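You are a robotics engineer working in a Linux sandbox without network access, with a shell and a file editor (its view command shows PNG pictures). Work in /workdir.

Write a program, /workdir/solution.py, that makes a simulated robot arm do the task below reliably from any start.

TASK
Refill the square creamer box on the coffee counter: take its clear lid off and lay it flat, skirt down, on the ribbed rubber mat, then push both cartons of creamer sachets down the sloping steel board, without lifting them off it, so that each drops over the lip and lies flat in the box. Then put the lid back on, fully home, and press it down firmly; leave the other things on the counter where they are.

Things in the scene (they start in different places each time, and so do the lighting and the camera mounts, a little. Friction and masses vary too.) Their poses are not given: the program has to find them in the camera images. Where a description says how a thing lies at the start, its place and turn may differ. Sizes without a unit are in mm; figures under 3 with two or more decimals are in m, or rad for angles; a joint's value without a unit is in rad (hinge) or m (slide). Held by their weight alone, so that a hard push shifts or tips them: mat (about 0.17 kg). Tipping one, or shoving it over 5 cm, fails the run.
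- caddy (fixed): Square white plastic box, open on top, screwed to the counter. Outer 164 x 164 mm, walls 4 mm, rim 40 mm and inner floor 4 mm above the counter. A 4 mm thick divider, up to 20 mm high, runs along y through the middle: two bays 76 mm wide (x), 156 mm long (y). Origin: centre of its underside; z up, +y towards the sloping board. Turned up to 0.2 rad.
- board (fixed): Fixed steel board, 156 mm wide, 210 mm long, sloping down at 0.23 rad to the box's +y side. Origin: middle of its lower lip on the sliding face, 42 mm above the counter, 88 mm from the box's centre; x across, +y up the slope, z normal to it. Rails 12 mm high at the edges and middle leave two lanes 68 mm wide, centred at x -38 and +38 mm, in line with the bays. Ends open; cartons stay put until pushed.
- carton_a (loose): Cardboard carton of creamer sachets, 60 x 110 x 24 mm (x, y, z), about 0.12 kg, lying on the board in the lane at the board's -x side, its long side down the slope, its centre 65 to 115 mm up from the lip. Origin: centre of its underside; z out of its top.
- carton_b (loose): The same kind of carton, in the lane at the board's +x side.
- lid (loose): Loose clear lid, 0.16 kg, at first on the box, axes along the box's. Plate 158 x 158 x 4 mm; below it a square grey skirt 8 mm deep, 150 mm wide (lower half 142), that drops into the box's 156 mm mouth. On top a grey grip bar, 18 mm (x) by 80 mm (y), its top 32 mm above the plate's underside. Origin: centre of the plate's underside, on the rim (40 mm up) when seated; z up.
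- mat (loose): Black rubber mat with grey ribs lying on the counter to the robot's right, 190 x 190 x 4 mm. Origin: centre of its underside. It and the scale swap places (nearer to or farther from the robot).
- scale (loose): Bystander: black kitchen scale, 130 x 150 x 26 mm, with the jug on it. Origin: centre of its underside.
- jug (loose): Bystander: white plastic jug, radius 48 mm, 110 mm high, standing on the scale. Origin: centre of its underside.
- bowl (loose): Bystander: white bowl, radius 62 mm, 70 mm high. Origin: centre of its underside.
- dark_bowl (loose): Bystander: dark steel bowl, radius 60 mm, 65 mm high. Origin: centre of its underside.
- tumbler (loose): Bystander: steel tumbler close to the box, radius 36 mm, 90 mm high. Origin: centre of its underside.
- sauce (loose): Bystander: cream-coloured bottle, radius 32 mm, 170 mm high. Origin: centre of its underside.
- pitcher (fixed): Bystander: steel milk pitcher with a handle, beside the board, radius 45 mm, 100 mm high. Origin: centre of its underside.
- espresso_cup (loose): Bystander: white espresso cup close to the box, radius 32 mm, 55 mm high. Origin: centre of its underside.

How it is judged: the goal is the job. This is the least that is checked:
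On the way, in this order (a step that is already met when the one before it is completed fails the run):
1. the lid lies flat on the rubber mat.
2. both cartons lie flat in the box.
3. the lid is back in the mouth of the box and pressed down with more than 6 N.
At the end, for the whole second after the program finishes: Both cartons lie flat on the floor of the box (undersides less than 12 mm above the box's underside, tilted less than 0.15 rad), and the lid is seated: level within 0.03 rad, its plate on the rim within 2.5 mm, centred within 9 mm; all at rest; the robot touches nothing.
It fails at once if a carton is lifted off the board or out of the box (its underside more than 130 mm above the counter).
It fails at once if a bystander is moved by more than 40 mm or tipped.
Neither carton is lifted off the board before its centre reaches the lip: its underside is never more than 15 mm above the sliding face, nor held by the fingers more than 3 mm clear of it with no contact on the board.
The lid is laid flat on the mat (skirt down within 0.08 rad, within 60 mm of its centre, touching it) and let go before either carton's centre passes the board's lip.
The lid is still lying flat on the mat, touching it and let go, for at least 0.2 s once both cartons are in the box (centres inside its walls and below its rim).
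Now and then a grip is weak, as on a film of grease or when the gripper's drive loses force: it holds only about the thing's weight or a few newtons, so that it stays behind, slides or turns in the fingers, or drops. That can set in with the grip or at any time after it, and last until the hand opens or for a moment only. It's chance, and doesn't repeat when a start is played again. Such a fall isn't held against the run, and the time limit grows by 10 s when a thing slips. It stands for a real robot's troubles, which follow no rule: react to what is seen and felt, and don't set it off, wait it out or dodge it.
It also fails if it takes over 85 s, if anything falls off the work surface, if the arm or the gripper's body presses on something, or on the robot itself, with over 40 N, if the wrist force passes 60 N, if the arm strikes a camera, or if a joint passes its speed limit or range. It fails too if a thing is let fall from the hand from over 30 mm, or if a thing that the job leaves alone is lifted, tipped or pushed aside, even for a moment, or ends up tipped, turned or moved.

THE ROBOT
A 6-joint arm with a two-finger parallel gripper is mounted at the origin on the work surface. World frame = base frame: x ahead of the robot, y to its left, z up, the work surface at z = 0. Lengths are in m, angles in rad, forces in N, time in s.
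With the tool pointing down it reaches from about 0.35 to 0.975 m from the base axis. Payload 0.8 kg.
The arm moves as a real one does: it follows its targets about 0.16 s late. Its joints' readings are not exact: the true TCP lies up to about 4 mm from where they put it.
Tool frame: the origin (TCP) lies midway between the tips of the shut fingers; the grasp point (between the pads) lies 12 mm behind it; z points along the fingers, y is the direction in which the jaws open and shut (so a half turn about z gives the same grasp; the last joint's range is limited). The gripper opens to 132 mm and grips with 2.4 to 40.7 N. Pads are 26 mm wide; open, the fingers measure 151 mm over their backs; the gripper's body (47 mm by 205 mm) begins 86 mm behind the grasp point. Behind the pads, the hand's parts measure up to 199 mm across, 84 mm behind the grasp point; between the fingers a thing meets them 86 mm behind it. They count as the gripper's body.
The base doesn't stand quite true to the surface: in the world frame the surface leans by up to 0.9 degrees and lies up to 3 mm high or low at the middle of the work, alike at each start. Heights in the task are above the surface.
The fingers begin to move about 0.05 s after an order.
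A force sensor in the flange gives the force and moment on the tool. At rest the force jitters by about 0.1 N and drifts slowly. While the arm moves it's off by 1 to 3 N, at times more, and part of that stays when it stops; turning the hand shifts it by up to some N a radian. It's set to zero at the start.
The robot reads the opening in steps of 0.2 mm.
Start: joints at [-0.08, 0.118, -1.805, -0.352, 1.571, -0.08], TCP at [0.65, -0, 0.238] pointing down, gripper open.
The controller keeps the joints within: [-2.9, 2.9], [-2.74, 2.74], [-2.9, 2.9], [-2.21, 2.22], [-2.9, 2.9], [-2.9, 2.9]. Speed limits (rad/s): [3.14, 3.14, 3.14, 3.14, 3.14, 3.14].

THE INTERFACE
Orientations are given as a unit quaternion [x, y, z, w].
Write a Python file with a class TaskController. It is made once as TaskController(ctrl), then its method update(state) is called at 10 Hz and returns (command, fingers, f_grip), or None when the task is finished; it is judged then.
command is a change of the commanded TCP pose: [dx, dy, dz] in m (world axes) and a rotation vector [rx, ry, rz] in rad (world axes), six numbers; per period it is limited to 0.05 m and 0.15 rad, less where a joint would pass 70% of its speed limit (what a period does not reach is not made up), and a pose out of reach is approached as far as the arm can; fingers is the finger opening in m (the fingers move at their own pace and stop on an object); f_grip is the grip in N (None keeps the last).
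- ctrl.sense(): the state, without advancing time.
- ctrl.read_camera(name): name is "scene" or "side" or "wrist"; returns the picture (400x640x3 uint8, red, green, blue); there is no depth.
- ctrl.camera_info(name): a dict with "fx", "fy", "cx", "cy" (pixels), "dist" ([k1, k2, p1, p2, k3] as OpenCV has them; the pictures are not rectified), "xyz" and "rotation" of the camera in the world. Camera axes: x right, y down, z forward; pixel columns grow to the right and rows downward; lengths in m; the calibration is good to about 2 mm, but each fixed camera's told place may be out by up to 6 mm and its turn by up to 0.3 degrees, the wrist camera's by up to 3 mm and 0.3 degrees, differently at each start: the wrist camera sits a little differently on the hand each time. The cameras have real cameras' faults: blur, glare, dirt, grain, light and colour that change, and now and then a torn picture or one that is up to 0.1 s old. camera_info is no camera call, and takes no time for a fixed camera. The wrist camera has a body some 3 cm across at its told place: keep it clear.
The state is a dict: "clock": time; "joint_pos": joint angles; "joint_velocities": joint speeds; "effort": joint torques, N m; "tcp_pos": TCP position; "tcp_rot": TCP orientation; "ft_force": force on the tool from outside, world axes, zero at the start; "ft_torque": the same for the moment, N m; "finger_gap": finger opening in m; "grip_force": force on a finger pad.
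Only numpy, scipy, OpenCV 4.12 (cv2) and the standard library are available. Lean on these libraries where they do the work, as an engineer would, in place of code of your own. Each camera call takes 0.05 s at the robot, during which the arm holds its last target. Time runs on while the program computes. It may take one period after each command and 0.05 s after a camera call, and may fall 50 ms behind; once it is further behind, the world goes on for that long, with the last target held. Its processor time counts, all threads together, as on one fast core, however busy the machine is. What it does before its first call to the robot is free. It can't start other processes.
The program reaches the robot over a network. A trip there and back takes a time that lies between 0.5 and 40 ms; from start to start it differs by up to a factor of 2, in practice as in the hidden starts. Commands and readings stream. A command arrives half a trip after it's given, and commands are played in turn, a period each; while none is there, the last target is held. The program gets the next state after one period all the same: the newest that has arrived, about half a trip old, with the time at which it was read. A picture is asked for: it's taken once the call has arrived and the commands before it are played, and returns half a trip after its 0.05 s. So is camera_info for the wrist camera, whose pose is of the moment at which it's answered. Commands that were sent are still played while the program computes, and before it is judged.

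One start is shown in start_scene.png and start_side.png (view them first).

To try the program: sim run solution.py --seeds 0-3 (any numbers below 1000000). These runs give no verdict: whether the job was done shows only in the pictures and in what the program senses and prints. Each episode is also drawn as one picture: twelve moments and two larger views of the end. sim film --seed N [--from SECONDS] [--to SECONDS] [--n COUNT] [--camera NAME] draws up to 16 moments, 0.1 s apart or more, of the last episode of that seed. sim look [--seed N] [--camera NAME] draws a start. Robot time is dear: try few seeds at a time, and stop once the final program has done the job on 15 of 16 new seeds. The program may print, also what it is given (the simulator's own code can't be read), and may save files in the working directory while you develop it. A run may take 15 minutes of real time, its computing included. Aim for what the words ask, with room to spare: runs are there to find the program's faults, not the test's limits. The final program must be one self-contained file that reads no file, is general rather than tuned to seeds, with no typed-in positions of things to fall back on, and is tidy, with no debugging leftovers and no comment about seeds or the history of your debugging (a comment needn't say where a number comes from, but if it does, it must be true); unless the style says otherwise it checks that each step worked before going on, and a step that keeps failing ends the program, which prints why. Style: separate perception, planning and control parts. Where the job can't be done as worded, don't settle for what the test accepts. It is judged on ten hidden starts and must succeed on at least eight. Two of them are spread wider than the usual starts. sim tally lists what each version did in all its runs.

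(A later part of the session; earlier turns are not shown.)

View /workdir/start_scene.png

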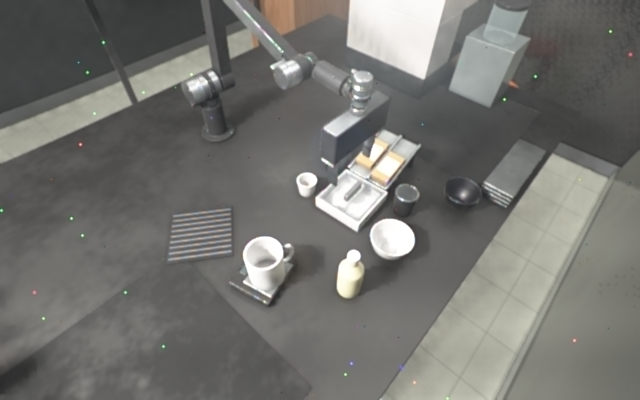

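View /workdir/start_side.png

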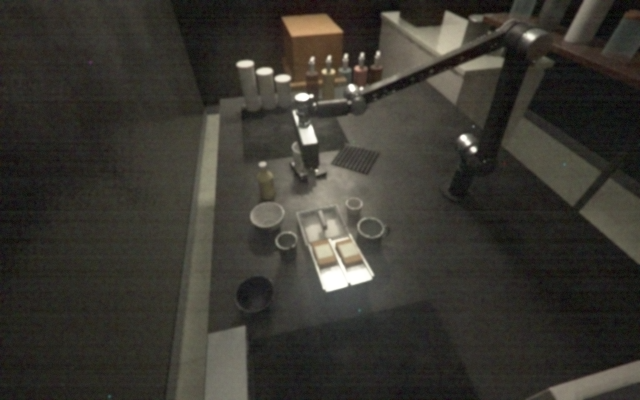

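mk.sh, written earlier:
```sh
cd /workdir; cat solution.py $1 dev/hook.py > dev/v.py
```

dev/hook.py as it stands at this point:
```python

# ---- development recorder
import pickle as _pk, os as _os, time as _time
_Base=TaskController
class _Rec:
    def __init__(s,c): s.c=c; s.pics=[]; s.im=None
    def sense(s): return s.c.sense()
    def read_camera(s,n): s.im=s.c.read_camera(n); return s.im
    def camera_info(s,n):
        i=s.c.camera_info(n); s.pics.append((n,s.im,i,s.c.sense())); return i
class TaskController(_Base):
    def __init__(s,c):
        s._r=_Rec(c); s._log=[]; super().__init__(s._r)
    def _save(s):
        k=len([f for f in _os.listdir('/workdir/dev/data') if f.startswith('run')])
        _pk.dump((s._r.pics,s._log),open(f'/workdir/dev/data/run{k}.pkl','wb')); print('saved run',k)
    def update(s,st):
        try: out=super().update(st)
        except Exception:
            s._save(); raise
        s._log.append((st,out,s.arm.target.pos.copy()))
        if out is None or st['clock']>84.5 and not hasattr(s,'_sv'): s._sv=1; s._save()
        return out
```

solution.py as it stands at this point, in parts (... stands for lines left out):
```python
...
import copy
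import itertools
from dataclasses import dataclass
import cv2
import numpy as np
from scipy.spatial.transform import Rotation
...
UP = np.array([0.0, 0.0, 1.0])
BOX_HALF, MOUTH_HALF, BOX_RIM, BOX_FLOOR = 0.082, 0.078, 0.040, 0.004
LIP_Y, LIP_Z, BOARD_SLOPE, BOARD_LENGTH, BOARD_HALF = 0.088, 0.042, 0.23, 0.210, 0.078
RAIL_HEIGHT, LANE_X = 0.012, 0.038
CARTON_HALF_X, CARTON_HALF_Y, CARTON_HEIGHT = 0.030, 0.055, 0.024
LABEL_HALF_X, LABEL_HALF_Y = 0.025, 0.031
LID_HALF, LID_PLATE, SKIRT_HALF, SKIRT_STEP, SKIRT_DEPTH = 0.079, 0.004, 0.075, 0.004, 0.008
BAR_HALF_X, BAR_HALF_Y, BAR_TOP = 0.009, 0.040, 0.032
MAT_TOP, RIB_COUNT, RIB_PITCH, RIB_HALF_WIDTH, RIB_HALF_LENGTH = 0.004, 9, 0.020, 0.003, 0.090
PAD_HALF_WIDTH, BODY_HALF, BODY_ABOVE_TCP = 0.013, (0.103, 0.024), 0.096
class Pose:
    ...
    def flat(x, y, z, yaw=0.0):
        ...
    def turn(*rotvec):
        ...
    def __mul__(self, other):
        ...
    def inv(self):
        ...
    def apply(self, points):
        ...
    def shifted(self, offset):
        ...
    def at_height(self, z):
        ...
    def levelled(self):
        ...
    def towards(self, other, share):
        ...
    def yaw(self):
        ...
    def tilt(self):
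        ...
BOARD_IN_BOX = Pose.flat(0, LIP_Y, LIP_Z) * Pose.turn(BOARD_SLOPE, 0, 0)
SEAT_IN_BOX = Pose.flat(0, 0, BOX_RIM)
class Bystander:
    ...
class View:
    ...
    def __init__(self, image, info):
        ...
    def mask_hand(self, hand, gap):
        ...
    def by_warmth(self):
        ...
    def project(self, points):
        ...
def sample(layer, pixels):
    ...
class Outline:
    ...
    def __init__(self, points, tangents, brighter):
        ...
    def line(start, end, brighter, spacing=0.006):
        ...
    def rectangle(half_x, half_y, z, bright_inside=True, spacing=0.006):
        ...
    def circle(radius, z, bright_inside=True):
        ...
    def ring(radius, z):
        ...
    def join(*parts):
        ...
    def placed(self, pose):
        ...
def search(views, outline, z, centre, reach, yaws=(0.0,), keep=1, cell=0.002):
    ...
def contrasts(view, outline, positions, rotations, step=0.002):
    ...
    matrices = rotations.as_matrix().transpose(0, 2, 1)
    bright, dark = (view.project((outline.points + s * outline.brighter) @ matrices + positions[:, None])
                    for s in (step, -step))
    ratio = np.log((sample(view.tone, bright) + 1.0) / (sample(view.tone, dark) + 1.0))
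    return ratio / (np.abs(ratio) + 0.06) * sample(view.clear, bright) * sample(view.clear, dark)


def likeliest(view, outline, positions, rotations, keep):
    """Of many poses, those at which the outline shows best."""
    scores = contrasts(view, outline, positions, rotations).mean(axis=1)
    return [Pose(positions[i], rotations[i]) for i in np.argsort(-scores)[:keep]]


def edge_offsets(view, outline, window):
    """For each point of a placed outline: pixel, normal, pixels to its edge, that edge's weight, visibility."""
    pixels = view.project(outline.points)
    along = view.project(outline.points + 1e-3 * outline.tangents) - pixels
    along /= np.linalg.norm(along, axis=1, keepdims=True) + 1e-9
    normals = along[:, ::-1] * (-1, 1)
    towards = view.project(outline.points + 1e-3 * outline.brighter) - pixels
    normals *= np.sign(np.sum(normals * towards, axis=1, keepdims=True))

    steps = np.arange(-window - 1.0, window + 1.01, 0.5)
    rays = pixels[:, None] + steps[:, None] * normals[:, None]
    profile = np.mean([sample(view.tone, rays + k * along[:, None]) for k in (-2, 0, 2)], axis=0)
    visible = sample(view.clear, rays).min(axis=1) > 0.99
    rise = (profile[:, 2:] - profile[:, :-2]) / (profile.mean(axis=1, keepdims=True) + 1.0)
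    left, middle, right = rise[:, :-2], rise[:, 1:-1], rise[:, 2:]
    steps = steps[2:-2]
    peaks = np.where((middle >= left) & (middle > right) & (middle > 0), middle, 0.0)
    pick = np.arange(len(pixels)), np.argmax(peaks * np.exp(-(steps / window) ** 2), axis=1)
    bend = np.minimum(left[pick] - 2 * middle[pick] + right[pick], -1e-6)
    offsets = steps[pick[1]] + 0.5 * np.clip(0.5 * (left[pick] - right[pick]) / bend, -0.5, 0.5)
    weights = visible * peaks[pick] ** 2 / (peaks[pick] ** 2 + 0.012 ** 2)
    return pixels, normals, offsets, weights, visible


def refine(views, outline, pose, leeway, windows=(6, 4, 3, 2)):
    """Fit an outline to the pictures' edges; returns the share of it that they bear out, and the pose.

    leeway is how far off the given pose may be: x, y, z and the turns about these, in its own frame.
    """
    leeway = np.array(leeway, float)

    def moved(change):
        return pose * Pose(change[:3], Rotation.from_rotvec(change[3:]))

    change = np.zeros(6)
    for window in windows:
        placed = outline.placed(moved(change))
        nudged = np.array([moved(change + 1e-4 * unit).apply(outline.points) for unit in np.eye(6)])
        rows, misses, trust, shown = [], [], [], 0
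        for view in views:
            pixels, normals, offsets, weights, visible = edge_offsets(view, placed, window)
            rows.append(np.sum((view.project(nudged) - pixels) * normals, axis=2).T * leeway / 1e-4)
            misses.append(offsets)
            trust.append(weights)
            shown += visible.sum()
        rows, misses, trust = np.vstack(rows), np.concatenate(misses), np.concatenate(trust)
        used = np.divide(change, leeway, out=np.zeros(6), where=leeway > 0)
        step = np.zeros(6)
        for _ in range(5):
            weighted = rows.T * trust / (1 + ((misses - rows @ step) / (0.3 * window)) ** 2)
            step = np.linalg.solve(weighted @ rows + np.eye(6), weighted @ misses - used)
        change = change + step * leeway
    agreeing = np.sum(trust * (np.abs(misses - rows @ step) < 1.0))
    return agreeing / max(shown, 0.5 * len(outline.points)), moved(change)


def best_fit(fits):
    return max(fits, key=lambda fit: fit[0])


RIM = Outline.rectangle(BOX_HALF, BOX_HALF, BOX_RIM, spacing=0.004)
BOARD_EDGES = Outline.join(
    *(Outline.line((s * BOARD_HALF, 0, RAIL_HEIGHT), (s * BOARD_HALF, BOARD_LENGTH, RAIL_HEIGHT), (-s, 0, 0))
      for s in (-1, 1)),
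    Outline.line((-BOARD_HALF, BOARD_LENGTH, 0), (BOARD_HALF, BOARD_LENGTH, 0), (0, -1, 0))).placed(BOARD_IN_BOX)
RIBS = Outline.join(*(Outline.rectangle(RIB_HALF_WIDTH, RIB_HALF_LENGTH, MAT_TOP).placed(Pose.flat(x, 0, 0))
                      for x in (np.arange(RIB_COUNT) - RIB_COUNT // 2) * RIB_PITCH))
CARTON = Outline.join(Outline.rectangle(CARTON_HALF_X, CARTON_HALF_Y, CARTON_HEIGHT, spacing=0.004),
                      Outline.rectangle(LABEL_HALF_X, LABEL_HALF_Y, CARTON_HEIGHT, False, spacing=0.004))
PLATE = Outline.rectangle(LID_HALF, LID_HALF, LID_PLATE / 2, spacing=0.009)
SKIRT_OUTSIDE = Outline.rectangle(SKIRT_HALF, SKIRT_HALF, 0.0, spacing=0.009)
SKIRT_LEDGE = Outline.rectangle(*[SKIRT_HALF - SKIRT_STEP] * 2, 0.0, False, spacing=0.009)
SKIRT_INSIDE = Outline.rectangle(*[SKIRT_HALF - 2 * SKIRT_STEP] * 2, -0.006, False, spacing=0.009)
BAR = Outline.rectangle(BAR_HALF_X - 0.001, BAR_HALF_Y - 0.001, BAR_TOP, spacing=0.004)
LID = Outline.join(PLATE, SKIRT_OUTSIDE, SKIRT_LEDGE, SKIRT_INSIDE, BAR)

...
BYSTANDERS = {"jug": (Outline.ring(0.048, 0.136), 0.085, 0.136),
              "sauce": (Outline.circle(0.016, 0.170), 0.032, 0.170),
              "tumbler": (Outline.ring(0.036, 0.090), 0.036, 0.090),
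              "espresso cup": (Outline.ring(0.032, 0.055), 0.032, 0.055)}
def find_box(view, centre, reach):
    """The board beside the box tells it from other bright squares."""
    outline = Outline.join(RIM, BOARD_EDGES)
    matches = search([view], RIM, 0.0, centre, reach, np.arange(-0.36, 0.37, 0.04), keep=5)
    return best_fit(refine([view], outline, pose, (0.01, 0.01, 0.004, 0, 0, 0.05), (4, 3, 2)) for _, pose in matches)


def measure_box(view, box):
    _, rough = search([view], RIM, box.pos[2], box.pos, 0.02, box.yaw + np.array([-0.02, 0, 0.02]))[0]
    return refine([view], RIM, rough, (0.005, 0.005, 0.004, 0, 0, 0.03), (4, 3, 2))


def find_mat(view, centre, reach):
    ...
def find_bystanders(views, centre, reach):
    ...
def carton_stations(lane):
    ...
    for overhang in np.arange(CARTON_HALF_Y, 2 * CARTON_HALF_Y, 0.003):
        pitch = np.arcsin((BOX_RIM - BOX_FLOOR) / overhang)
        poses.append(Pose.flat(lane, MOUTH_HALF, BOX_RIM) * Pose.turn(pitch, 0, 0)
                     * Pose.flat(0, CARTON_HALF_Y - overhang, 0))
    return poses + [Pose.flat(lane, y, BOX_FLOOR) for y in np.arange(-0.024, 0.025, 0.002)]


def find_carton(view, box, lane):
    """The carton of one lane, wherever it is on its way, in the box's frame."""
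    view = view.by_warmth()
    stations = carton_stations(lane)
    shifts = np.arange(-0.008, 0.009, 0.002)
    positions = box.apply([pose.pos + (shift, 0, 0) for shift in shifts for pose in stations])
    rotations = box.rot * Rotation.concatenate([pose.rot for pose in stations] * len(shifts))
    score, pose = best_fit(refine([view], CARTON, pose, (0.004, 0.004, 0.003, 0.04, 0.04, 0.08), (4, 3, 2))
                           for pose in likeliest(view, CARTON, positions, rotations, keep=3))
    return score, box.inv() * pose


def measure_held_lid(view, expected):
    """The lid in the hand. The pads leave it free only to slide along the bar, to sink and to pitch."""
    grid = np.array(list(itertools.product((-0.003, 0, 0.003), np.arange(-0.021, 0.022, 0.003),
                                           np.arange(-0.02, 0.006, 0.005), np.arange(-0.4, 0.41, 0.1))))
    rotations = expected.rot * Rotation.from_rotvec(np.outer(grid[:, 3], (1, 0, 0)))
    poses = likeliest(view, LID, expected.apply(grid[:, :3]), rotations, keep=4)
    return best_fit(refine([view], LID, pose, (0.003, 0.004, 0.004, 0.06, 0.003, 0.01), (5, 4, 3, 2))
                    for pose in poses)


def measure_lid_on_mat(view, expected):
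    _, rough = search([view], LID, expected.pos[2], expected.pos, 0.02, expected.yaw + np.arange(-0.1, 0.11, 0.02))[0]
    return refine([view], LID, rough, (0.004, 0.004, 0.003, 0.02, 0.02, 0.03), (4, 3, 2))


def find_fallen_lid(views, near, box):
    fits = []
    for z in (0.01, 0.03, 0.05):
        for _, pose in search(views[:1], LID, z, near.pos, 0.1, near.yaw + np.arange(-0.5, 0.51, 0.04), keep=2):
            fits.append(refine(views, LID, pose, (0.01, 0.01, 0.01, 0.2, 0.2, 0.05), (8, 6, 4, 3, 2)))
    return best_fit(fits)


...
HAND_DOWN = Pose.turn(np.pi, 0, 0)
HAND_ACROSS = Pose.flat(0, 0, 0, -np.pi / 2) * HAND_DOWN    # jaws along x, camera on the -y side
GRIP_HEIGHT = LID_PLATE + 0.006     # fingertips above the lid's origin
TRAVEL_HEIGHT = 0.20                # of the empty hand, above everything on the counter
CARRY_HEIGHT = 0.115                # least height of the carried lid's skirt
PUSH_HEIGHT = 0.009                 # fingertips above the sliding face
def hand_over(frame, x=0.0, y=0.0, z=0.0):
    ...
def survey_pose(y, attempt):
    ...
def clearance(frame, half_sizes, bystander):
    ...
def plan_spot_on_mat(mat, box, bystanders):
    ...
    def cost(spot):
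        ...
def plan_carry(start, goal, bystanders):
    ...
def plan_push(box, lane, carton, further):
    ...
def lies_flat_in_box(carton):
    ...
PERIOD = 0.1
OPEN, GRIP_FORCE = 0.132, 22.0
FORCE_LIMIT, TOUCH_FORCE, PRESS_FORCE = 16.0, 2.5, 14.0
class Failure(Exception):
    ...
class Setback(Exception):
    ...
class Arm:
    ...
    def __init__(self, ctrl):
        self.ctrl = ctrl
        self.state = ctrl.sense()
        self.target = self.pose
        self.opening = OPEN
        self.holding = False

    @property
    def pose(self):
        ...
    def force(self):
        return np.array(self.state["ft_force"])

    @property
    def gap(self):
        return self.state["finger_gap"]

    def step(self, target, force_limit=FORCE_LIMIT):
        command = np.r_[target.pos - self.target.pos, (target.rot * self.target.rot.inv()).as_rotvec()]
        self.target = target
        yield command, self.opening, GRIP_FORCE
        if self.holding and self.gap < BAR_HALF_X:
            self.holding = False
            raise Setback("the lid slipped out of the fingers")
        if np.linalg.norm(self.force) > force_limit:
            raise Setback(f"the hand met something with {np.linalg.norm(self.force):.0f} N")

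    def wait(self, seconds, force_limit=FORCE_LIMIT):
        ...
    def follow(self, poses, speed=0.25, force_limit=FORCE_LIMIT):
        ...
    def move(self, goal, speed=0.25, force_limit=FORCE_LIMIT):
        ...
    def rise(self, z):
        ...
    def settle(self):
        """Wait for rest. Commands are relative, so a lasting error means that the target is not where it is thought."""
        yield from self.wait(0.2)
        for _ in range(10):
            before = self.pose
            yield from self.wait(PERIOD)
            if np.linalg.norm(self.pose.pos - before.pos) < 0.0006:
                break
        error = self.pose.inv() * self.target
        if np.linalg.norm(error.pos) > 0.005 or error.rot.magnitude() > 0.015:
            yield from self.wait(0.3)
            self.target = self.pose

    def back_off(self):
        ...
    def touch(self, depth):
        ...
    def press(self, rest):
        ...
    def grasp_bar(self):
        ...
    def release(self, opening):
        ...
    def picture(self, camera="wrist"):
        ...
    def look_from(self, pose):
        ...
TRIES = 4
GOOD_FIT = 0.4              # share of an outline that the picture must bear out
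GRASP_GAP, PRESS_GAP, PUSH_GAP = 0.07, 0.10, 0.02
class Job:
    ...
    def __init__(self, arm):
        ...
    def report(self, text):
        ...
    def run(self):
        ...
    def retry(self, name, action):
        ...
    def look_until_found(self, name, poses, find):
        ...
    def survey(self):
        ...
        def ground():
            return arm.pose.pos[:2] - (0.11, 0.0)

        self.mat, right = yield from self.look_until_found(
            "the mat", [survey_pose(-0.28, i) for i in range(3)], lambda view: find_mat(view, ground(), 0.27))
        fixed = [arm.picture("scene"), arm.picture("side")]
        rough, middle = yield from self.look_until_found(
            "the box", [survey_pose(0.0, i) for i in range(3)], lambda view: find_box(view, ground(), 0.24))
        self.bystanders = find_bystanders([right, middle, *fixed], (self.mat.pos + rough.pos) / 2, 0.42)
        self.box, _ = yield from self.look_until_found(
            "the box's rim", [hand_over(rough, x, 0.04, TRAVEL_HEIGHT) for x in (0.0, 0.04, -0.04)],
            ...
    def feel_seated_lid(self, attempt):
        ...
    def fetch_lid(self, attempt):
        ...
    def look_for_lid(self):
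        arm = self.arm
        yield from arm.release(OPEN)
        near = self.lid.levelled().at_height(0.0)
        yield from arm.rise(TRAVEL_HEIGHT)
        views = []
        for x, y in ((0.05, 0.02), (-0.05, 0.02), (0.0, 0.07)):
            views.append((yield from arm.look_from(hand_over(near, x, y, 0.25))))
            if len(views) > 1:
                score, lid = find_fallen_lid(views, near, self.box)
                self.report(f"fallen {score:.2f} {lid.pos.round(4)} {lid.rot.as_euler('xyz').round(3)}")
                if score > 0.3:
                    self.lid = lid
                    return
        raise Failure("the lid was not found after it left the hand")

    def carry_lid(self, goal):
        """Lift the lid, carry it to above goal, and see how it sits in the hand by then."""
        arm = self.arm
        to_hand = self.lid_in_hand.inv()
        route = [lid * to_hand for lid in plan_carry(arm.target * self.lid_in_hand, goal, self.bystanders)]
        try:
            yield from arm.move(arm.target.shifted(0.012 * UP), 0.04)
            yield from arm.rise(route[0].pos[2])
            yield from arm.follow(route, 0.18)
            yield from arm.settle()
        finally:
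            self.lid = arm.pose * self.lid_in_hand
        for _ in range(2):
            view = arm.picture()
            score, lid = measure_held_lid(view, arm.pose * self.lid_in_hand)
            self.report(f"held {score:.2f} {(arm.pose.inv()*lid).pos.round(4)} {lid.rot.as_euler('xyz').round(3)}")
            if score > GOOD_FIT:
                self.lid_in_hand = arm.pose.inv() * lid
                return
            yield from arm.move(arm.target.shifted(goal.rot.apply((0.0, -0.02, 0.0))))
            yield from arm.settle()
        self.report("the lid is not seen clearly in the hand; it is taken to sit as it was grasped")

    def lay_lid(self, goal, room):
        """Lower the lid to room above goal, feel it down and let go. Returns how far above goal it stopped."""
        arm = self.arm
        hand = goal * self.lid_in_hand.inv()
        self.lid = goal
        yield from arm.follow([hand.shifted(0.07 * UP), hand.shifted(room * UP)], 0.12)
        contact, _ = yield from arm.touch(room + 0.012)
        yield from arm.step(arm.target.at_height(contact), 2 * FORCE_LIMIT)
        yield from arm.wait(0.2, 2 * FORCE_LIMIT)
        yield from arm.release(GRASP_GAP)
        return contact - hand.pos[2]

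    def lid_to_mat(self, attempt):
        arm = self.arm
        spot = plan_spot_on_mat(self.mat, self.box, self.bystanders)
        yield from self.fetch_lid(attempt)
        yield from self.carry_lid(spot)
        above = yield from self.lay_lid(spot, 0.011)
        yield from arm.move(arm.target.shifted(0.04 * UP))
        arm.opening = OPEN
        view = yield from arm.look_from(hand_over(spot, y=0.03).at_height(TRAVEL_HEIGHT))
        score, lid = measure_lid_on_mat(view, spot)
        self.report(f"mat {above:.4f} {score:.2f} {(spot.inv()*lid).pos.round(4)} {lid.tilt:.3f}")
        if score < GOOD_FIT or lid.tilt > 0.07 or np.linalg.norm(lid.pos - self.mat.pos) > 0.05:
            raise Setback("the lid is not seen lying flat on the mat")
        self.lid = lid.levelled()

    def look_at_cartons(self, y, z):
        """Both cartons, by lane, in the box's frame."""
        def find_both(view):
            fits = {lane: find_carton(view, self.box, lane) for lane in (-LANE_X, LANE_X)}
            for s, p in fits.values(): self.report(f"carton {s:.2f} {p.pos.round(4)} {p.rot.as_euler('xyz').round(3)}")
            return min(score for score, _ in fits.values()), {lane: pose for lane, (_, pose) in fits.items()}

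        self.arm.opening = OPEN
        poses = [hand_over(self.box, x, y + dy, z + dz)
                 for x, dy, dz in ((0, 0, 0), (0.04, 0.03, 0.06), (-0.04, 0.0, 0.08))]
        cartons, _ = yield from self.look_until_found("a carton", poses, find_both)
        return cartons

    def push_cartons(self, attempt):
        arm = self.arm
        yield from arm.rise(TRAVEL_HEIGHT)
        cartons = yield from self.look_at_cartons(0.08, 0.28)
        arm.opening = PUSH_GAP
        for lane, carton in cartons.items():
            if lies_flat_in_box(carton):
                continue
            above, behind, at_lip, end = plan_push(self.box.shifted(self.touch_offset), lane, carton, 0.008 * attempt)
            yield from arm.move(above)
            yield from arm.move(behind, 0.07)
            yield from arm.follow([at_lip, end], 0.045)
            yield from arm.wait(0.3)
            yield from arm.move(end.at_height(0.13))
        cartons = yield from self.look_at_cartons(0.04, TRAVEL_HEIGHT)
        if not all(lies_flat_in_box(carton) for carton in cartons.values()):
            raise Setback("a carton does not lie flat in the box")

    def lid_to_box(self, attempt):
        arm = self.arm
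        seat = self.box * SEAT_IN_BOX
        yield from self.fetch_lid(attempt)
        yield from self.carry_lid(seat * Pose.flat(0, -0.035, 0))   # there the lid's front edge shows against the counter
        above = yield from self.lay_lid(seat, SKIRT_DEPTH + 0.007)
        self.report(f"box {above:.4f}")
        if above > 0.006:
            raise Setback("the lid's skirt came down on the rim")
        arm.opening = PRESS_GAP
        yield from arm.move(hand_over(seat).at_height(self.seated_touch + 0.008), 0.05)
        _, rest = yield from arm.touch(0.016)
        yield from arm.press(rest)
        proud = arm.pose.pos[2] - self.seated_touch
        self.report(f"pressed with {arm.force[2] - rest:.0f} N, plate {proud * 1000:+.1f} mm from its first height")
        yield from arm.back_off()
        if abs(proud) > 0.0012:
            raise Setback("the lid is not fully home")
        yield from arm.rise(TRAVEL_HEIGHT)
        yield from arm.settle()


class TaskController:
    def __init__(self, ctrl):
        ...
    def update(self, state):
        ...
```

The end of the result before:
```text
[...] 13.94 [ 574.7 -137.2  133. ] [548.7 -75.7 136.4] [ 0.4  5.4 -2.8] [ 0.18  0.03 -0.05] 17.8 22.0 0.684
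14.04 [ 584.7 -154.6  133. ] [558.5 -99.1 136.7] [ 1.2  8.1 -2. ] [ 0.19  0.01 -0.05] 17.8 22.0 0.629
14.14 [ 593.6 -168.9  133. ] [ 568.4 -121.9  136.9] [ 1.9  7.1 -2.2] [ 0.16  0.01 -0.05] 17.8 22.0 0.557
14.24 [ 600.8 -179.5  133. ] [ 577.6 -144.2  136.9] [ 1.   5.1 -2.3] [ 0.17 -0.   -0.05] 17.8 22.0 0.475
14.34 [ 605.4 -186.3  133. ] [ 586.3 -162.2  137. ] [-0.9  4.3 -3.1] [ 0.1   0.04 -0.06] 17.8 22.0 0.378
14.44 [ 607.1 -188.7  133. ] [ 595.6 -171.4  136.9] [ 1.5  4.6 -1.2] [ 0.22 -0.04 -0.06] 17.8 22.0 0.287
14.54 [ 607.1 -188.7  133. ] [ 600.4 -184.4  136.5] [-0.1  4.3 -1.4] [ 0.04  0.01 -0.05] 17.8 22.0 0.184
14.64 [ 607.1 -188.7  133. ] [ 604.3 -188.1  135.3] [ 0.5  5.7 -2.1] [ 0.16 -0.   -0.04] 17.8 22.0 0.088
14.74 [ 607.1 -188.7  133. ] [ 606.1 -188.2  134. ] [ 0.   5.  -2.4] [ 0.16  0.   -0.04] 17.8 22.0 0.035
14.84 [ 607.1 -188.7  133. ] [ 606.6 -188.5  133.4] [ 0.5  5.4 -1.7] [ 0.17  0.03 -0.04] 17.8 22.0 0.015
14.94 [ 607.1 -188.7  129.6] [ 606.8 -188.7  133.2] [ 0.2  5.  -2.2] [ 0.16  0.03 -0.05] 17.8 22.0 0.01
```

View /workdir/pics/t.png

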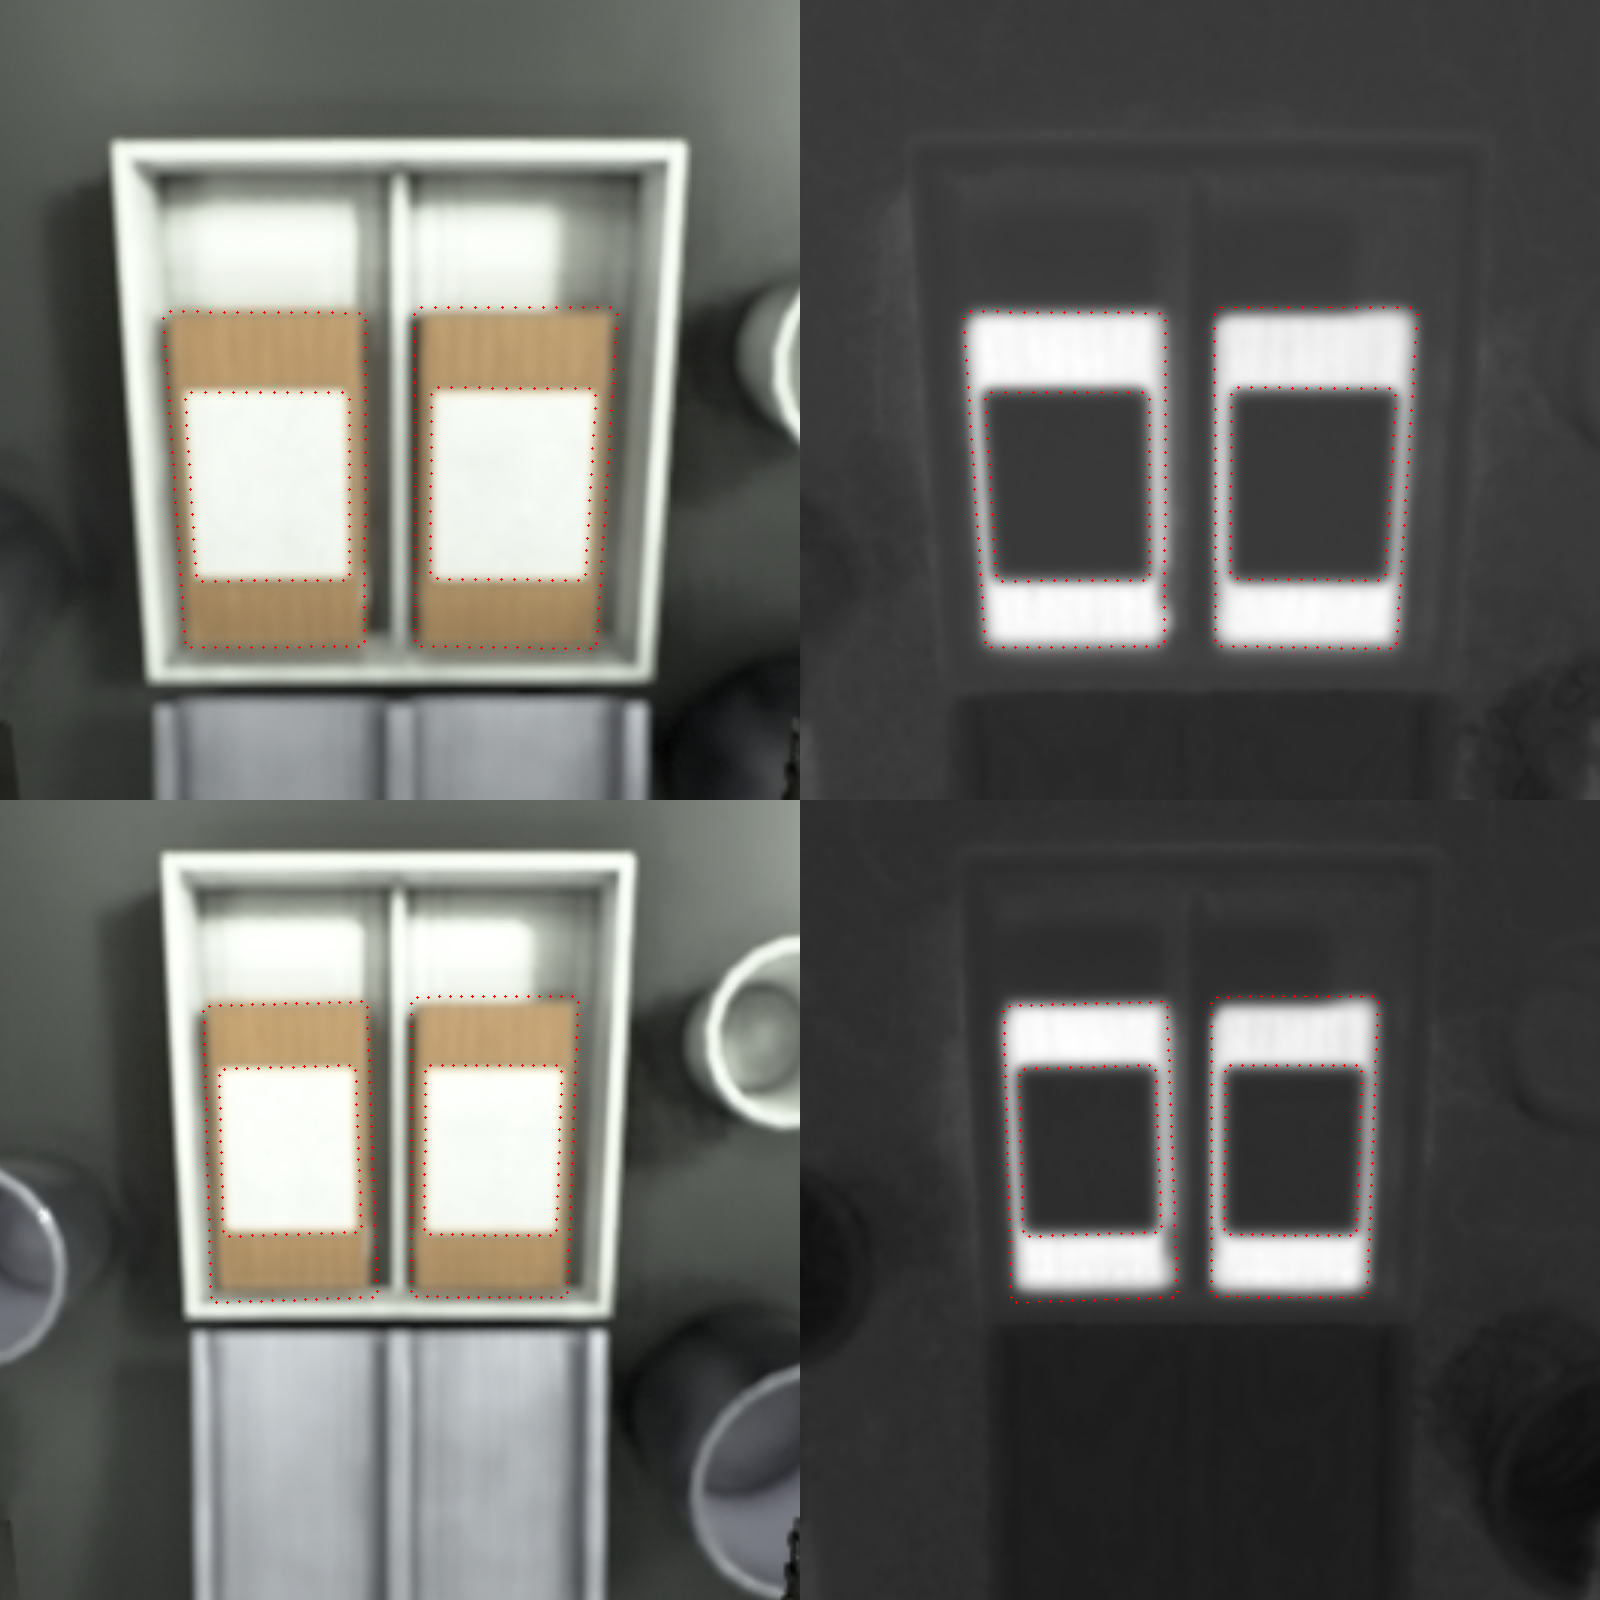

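```bash
cd /workdir; cat > dev/ed.py <<'E'
def edit(pairs,f='/workdir/solution.py'):
    s=open(f).read()
    for p in pairs:
        if len(p)==2:
            assert s.count(p[0])==1,(s.count(p[0]),p[0]); s=s.replace(*p)
        else:
            assert s.count(p[0])==1,(s.count(p[0]),p[0]); a=s.index(p[0]); b=s.index(p[1],a); s=s[:a]+p[2]+s[b:]
    open(f,'w').write(s)
E
cd dev; python3 - <<'E'
from ed import edit
edit([
('    leeway is how far off the given pose','def best_fit','''    leeway is how far off the given pose may be: x, y, z and the turns about these, in its own frame.
    A seventh unknown is the bloom: the pixels by which bright areas spread over their true edges.
    """
    leeway = np.array([*leeway, 0.5])

    def moved(change):
        return pose * Pose(change[:3], Rotation.from_rotvec(change[3:6]))

    change = np.zeros(7)
    for window in windows:
        placed = outline.placed(moved(change))
        nudged = np.array([moved(change + 1e-4 * unit).apply(outline.points) for unit in np.eye(7)[:6]])
        rows, misses, trust, shown = [], [], [], 0
        for view in views:
            pixels, normals, offsets, weights, visible = edge_offsets(view, placed, window)
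            slopes = np.sum((view.project(nudged) - pixels) * normals, axis=2).T / 1e-4
            rows.append(np.c_[slopes, -np.ones(len(slopes))] * leeway)
            misses.append(offsets + change[6])
            trust.append(weights)
            shown += visible.sum()
        rows, misses, trust = np.vstack(rows), np.concatenate(misses), np.concatenate(trust)
        used = np.divide(change, leeway, out=np.zeros(7), where=leeway > 0)
        step = np.zeros(7)
        for _ in range(5):
            weighted = rows.T * trust / (1 + ((misses - rows @ step) / (0.3 * window)) ** 2)
            step = np.linalg.solve(weighted @ rows + np.eye(7), weighted @ misses - used)
        change = change + step * leeway
    agreeing = np.sum(trust * (np.abs(misses - rows @ step) < 1.0))
    return agreeing / max(shown, 0.5 * len(misses)), moved(change)


'''),
('CARTON = Outline.join(','PLATE = Outline','''LABEL = Outline.rectangle(LABEL_HALF_X, LABEL_HALF_Y, CARTON_HEIGHT, False, spacing=0.003)
CARTON = Outline.join(Outline.rectangle(CARTON_HALF_X, CARTON_HALF_Y, CARTON_HEIGHT, spacing=0.004), LABEL)
'''),
('def likeliest(','def edge_offsets','''def likeliest(views, outline, positions, rotations, keep):
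    """Of many poses, those at which the outline shows best."""
    scores = sum(contrasts(view, outline, positions, rotations).mean(axis=1) for view in views)
    return [Pose(positions[i], rotations[i]) for i in np.argsort(-scores)[:keep]]


'''),
('def find_carton(','def measure_held','''def find_carton(views, box, lane):
    """The carton of one lane, wherever it is on its way, in the box's frame. Two views give its height and tilt."""
    views = [view.by_warmth() for view in views]
    stations = carton_stations(lane)
    shifts = np.arange(-0.008, 0.009, 0.004)
    positions = box.apply([pose.pos + (shift, 0, 0) for shift in shifts for pose in stations])
    rotations = box.rot * Rotation.concatenate([pose.rot for pose in stations] * len(shifts))
    score, pose = best_fit(refine(views, LABEL, pose, (0.005, 0.005, 0.008, 0.15, 0.15, 0.08))
                           for pose in likeliest(views, CARTON, positions, rotations, keep=3))
    return score, box.inv() * pose


'''),
('likeliest(view, LID','likeliest([view], LID'),
('''        self.holding = False

    @property''','''        self.holding = False
        self.force_zero = np.zeros(3)

    @property'''),
('return np.array(self.state["ft_force"])','return np.array(self.state["ft_force"]) - self.force_zero'),
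('''    def step(self, target''','''    @property
    def grip_is_weak(self):
        return self.state["grip_force"] < GRIP_FORCE / 2

    def step(self, target'''),
('        """Wait for rest. Commands','        yield from self.wait(0.2)','''        """Come to rest in free space, and take the force there as zero.

        Commands are relative, so a lasting error shows that the target is not where it is thought to be.
        """
'''),
('''            self.target = self.pose

    def back_off''','''            self.target = self.pose
        self.force_zero = self.force_zero + self.force

    def back_off'''),
('''        try:
            yield from arm.move(arm.target.shifted(0.012 * UP), 0.04)
''','''        grasp = arm.target
        try:
            yield from arm.move(grasp.shifted(0.012 * UP), 0.04)
            if arm.grip_is_weak and grasp.pos[2] < CARRY_HEIGHT:
                yield from arm.move(grasp, 0.04)
                yield from arm.wait(0.2)
                yield from arm.release(GRASP_GAP)
                raise Setback("the grip is weak, so the lid was put back")
'''),
('    def lay_lid(','    def lid_to_mat','''    def lay_lid(self, goal, room):
        """Lower the lid to room above goal, feel it down and let go."""
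        arm = self.arm
        hand = goal * self.lid_in_hand.inv()
        self.lid = goal
        yield from arm.follow([hand.shifted(0.07 * UP), hand.shifted(room * UP)], 0.12)
        # In a weak grip the bar slides, and nothing is felt until the fingertips reach the plate.
        contact, _ = yield from arm.touch(room + hand.pos[2] - goal.pos[2] + 0.006)
        yield from arm.step(arm.target.at_height(contact + 0.001), 2 * FORCE_LIMIT)
        yield from arm.wait(0.2, 2 * FORCE_LIMIT)
        yield from arm.release(GRASP_GAP)

'''),
('above = yield from self.lay_lid(spot','yield from self.lay_lid(spot'),
('mat {above:.4f} ','mat '),
('    def look_at_cartons','        arm.opening = PUSH_GAP','''    def look_at_cartons(self, y, z):
        """Both cartons, by lane, in the box's frame, from two places side by side."""
        self.arm.opening = OPEN
        for back, higher in ((0.0, 0.0), (0.04, 0.08)):
            views = []
            for x in (0.05, -0.05):
                views.append((yield from self.arm.look_from(hand_over(self.box, x, y + back, z + higher))))
            fits = {lane: find_carton(views, self.box, lane) for lane in (-LANE_X, LANE_X)}
            for s, p in fits.values(): self.report(f"carton {s:.2f} {p.pos.round(4)} {p.rot.as_euler('xyz').round(3)}")
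            if all(score > GOOD_FIT for score, _ in fits.values()):
                return {lane: pose for lane, (_, pose) in fits.items()}
        raise Failure("a carton was not found in the pictures")

    def push_cartons(self, attempt):
        arm = self.arm
        yield from arm.rise(TRAVEL_HEIGHT)
        cartons = yield from self.look_at_cartons(0.08, 0.27)
'''),
('        above = yield from self.lay_lid(seat','        yield from arm.press(rest)','''        yield from self.lay_lid(seat, SKIRT_DEPTH + 0.005)
        arm.opening = PRESS_GAP
        yield from arm.move(hand_over(seat).at_height(self.seated_touch + 0.011), 0.05)
        contact, rest = yield from arm.touch(0.019)
        if contact > self.seated_touch + SKIRT_STEP:
            raise Setback("the lid lies on the rim")
'''),
])
E
cat > drop.py <<'E'

_rng=np.random.default_rng()
class Job(Job):
    def run(self):
        arm=self.arm
        try:
            yield from self.survey()
            yield from self.retry("feel", self.feel_seated_lid)
            n=0
            if WITH_CARTONS:
                yield from self.retry("mat", self.lid_to_mat)
                yield from self.retry("push", self.push_cartons)
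            spot = plan_spot_on_mat(self.mat, self.box, self.bystanders); seat=self.box*SEAT_IN_BOX
            while arm.state['clock']<74:
                try:
                    if n: yield from arm.back_off()
                    yield from self.fetch_lid(n); n+=1
                    u=_rng.choice([0,0.1,0.2,0.3,0.4,0.55]); 
                    far=np.linalg.norm(self.lid.pos-seat.pos)>0.1
                    goal=seat if far else spot
                    want=np.linalg.norm((spot.pos-seat.pos)[:2])*u+0.012
                    g=self.carry_lid(goal)
                    for c in g:
                        d=np.linalg.norm((arm.pose.pos-seat.pos)[:2])
                        if arm.pose.pos[2]>0.11 and (d<want+0.02 if far else d>want-0.02): 
                            if arm.opening==0: self.report(f'DROP at {d:.3f}')
                            arm.opening=0.04
                        yield c
                        if arm.gap>0.025: g.throw(_drop(arm))
                    yield from self.lay_lid(goal,0.013)
                except Setback as e: self.report(str(e))
            yield from self.look_for_lid()
        except Failure as e: self.report(str(e))
def _drop(arm):
    arm.holding=False; return Setback('injected')
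E
(echo WITH_CARTONS=False; cat drop.py) > d0.py; (echo WITH_CARTONS=True; cat drop.py) > d1.py
sed -i 's|_pk.dump((s._r.pics,s._log)|_pk.dump(_CALLS,open(f"/workdir/dev/data/calls{k}.pkl","wb")); _pk.dump((s._r.pics,s._log)|' hook.py
cat >> hook.py <<'E'
_CALLS=[]
def _wrap(name):
    f=globals()[name]
    def g(*a):
        out=f(*a); enc=lambda x:(x.pos,x.rot.as_quat()) if isinstance(x,Pose) else None
        _CALLS.append((name,len(_R[0].pics),[enc(x) for x in a],out[0],enc(out[1]))); return out
    globals()[name]=g
for _n in ('find_fallen_lid','measure_held_lid','find_carton','measure_lid_on_mat','measure_box','find_mat'): _wrap(_n)
_R=[]
E
sed -i 's/s._r=_Rec(c);/s._r=_Rec(c); _R.append(s._r);/' hook.py
cd ..; sh dev/mk.sh dev/d0.py; sim run dev/v.py --seeds 5,6; sh dev/mk.sh dev/d1.py; sim run dev/v.py --seeds 4,7
```

```text
seed 5: stopped at 81.83 s: the program stopped with an error, or used up its computing time (81.83 s, 2.9 s of it while the program computed)
  peaks (forces smoothed over 0.04 s; joint_speed as a share of its limit): {'wrist_N': 14.93, 'joint_speed': 0.52}
  printed:
    Traceback (most recent call last):
      File "/workdir/dev/v.py", line 900, in update
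        try: out=super().update(st)
                 ~~~~~~~~~~~~~~^^^^
      File "/workdir/dev/v.py", line 846, in update
        return next(self.commands, None)
      File "/workdir/dev/v.py", line 879, in run
        yield from self.look_for_lid()
      File "/workdir/dev/v.py", line 719, in look_for_lid
        yield from arm.rise(TRAVEL_HEIGHT)
      File "/workdir/dev/v.py", line 535, in rise
        yield from self.move(self.target.at_height(z))
      File "/workdir/dev/v.py", line 531, in move
        yield from self.follow([goal], speed, force_limit)
      File "/workdir/dev/v.py", line 528, in follow
        yield from self.step(poses[leg].towards(poses[leg + 1], place - leg), force_limit)
      File "/workdir/dev/v.py", line 512, in step
        raise Setback(f"the hand met something with {np.linalg.norm(self.force):.0f} N")
    program.Setback: the hand met something with 17 N
     10.9 s: feel: worked
     13.2 s: DROP at 0.042
     13.5 s: injected
     18.2 s: fallen 0.55 [ 0.5806 -0.1996  0.032 ] [ 0.249 -0.045  0.065]
     23.0 s: DROP at 0.115
     23.3 s: injected
     27.4 s: fallen 0.31 [ 0.5827 -0.0741  0.0591] [ 0.151  0.018 -0.082]
     32.1 s: DROP at 0.054
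     32.4 s: injected
     36.8 s: fallen 0.68 [ 0.576  -0.2347  0.0108] [-0.012 -0.008  0.021]
     41.6 s: DROP at 0.147
     41.9 s: injected
     46.0 s: fallen 0.33 [ 0.5848 -0.0758  0.0597] [ 0.052  0.097 -0.076]
     49.4 s: the fingers closed to 0 mm, not on the lid's bar
     54.2 s: fallen 0.30 [ 0.5737 -0.053   0.0166] [ 0.044  0.037 -0.088]
     57.7 s: the fingers closed to 0 mm, not on the lid's bar
     62.0 s: fallen 0.30 [ 0.5827 -0.0706  0.0582] [ 0.04   0.036 -0.093]
     65.5 s: the fingers closed to 0 mm, not on the lid's bar
     69.7 s: fallen 0.32 [ 0.5739 -0.054   0.0184] [ 0.034  0.012 -0.088]
     73.2 s: the fingers closed to 0 mm, not on the lid's bar
     77.5 s: fallen 0.33 [ 0.5742 -0.0552  0.0207] [ 0.025 -0.02  -0.092]
     81.1 s: the fingers closed to 0 mm, not on the lid's bar
    saved run 6
seed 6: ran (79.93 s, 2.94 s of it while the program computed)
  peaks (forces smoothed over 0.04 s; joint_speed as a share of its limit): {'wrist_N': 34.61, 'joint_speed': 0.51}
  printed:
     11.1 s: feel: worked
     12.9 s: injected
     17.3 s: fallen 0.40 [0.5665 0.0315 0.0613] [ 0.019  0.016 -0.043]
     21.3 s: DROP at 0.005
     21.6 s: injected
     25.6 s: fallen 0.31 [0.5525 0.044  0.0278] [ 0.05  -0.047 -0.063]
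     28.2 s: the hand met something with 35 N
     32.6 s: fallen 0.31 [0.5562 0.0389 0.0464] [-0.016 -0.077 -0.051]
     38.0 s: DROP at 0.158
     38.3 s: injected
     42.5 s: fallen 0.61 [ 0.4656 -0.1861  0.0148] [-0.021  0.008  0.021]
     47.8 s: DROP at 0.092
     48.1 s: injected
     52.3 s: fallen 0.38 [0.5525 0.0107 0.0453] [ 0.    -0.132 -0.051]
     56.5 s: DROP at 0.033
     56.8 s: injected
     60.9 s: fallen 0.32 [0.5609 0.0183 0.0573] [-0.032  0.027 -0.103]
     65.7 s: DROP at 0.050
     66.0 s: injected
     70.1 s: fallen 0.59 [ 0.5316 -0.1011  0.0285] [ 0.282 -0.014 -0.176]
     74.4 s: DROP at 0.142
     74.7 s: injected
     78.3 s: fallen 0.58 [ 0.5272 -0.1013  0.0289] [ 0.275 -0.013 -0.203]
    saved run 5
seed 5 drawn, picture: /workdir/pics/film_16_5.png
seed 6 drawn, picture: /workdir/pics/film_16_6.png
2 run
seed 4: ran (84.83 s, 2.38 s of it while the program computed)
  peaks (forces smoothed over 0.04 s; joint_speed as a share of its limit): {'wrist_N': 20.05, 'joint_speed': 0.48}
  printed:
     10.9 s: feel: worked
     14.9 s: held 0.63 [0.0006 0.0035 0.0033] [0.005 0.    0.196]
     19.7 s: mat 0.72 [0.0048 0.0004 0.001 ] 0.018
     19.7 s: mat: worked
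     23.3 s: carton 0.97 [-0.0378  0.1903  0.0606] [ 0.211 -0.004 -0.009]
     23.3 s: carton 0.98 [0.0416 0.1973 0.0625] [ 0.219 -0.02  -0.001]
     41.0 s: carton 0.98 [-0.0369  0.0192  0.0005] [-0.056  0.022  0.003]
     41.0 s: carton 0.98 [0.0428 0.0193 0.0005] [-0.043 -0.031 -0.003]
     41.0 s: push: worked
     47.3 s: DROP at 0.076
     47.6 s: injected
     51.7 s: fallen 0.33 [0.5173 0.0781 0.0568] [ 0.018  0.054 -0.163]
     55.0 s: the hand met something with 17 N
     56.3 s: DROP at 0.005
     56.6 s: injected
     60.8 s: fallen 0.51 [0.5171 0.0788 0.0553] [ 0.039  0.015 -0.165]
     63.9 s: the hand met something with 17 N
     68.4 s: fallen 0.44 [0.5173 0.0789 0.0561] [ 0.016  0.03  -0.164]
     71.6 s: the hand met something with 20 N
     76.1 s: fallen 0.42 [0.5173 0.0789 0.0557] [ 0.02   0.027 -0.165]
     79.2 s: the hand met something with 19 N
     83.2 s: fallen 0.35 [0.5119 0.0778 0.058 ] [ 0.033 -0.072 -0.168]
    saved run 8
seed 7: ran (84.43 s, 2.28 s of it while the program computed)
  peaks (forces smoothed over 0.04 s; joint_speed as a share of its limit): {'wrist_N': 34.13, 'joint_speed': 0.46}
  printed:
     10.7 s: feel: worked
     15.2 s: held 0.61 [ 0.0007 -0.0007  0.0086] [ 0.007  0.001 -0.063]
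     20.4 s: mat 0.73 [ 0.0028 -0.0002  0.0007] 0.013
     20.4 s: mat: worked
     24.3 s: carton 0.97 [-0.0393  0.1736  0.0585] [0.214 0.007 0.006]
     24.3 s: carton 0.96 [0.0403 0.1913 0.0615] [0.231 0.001 0.029]
     41.6 s: carton 0.97 [-0.0387  0.02    0.0013] [-0.023  0.017  0.002]
     41.6 s: carton 0.96 [0.0424 0.02   0.0008] [-0.033 -0.062 -0.003]
     41.6 s: push: worked
     48.9 s: DROP at 0.057
     49.2 s: injected
     53.1 s: fallen 0.34 [0.4573 0.0188 0.0583] [ 0.093  0.083 -0.09 ]
     56.2 s: the hand met something with 24 N
     60.5 s: fallen 0.35 [0.4589 0.0191 0.057 ] [ 0.057  0.082 -0.095]
     63.7 s: the hand met something with 31 N
     67.9 s: fallen 0.38 [0.4594 0.0308 0.037 ] [ 0.001  0.024 -0.109]
     70.9 s: the hand met something with 30 N
     75.6 s: fallen 0.38 [0.4602 0.0304 0.0377] [-0.063 -0.021 -0.117]
     78.7 s: the hand met something with 19 N
     82.8 s: fallen 0.39 [0.4602 0.0278 0.0357] [ 0.061 -0.021 -0.109]
    saved run 7
seed 4 drawn, picture: /workdir/pics/film_18_4.png
seed 7 drawn, picture: /workdir/pics/film_18_7.png
2 run
```

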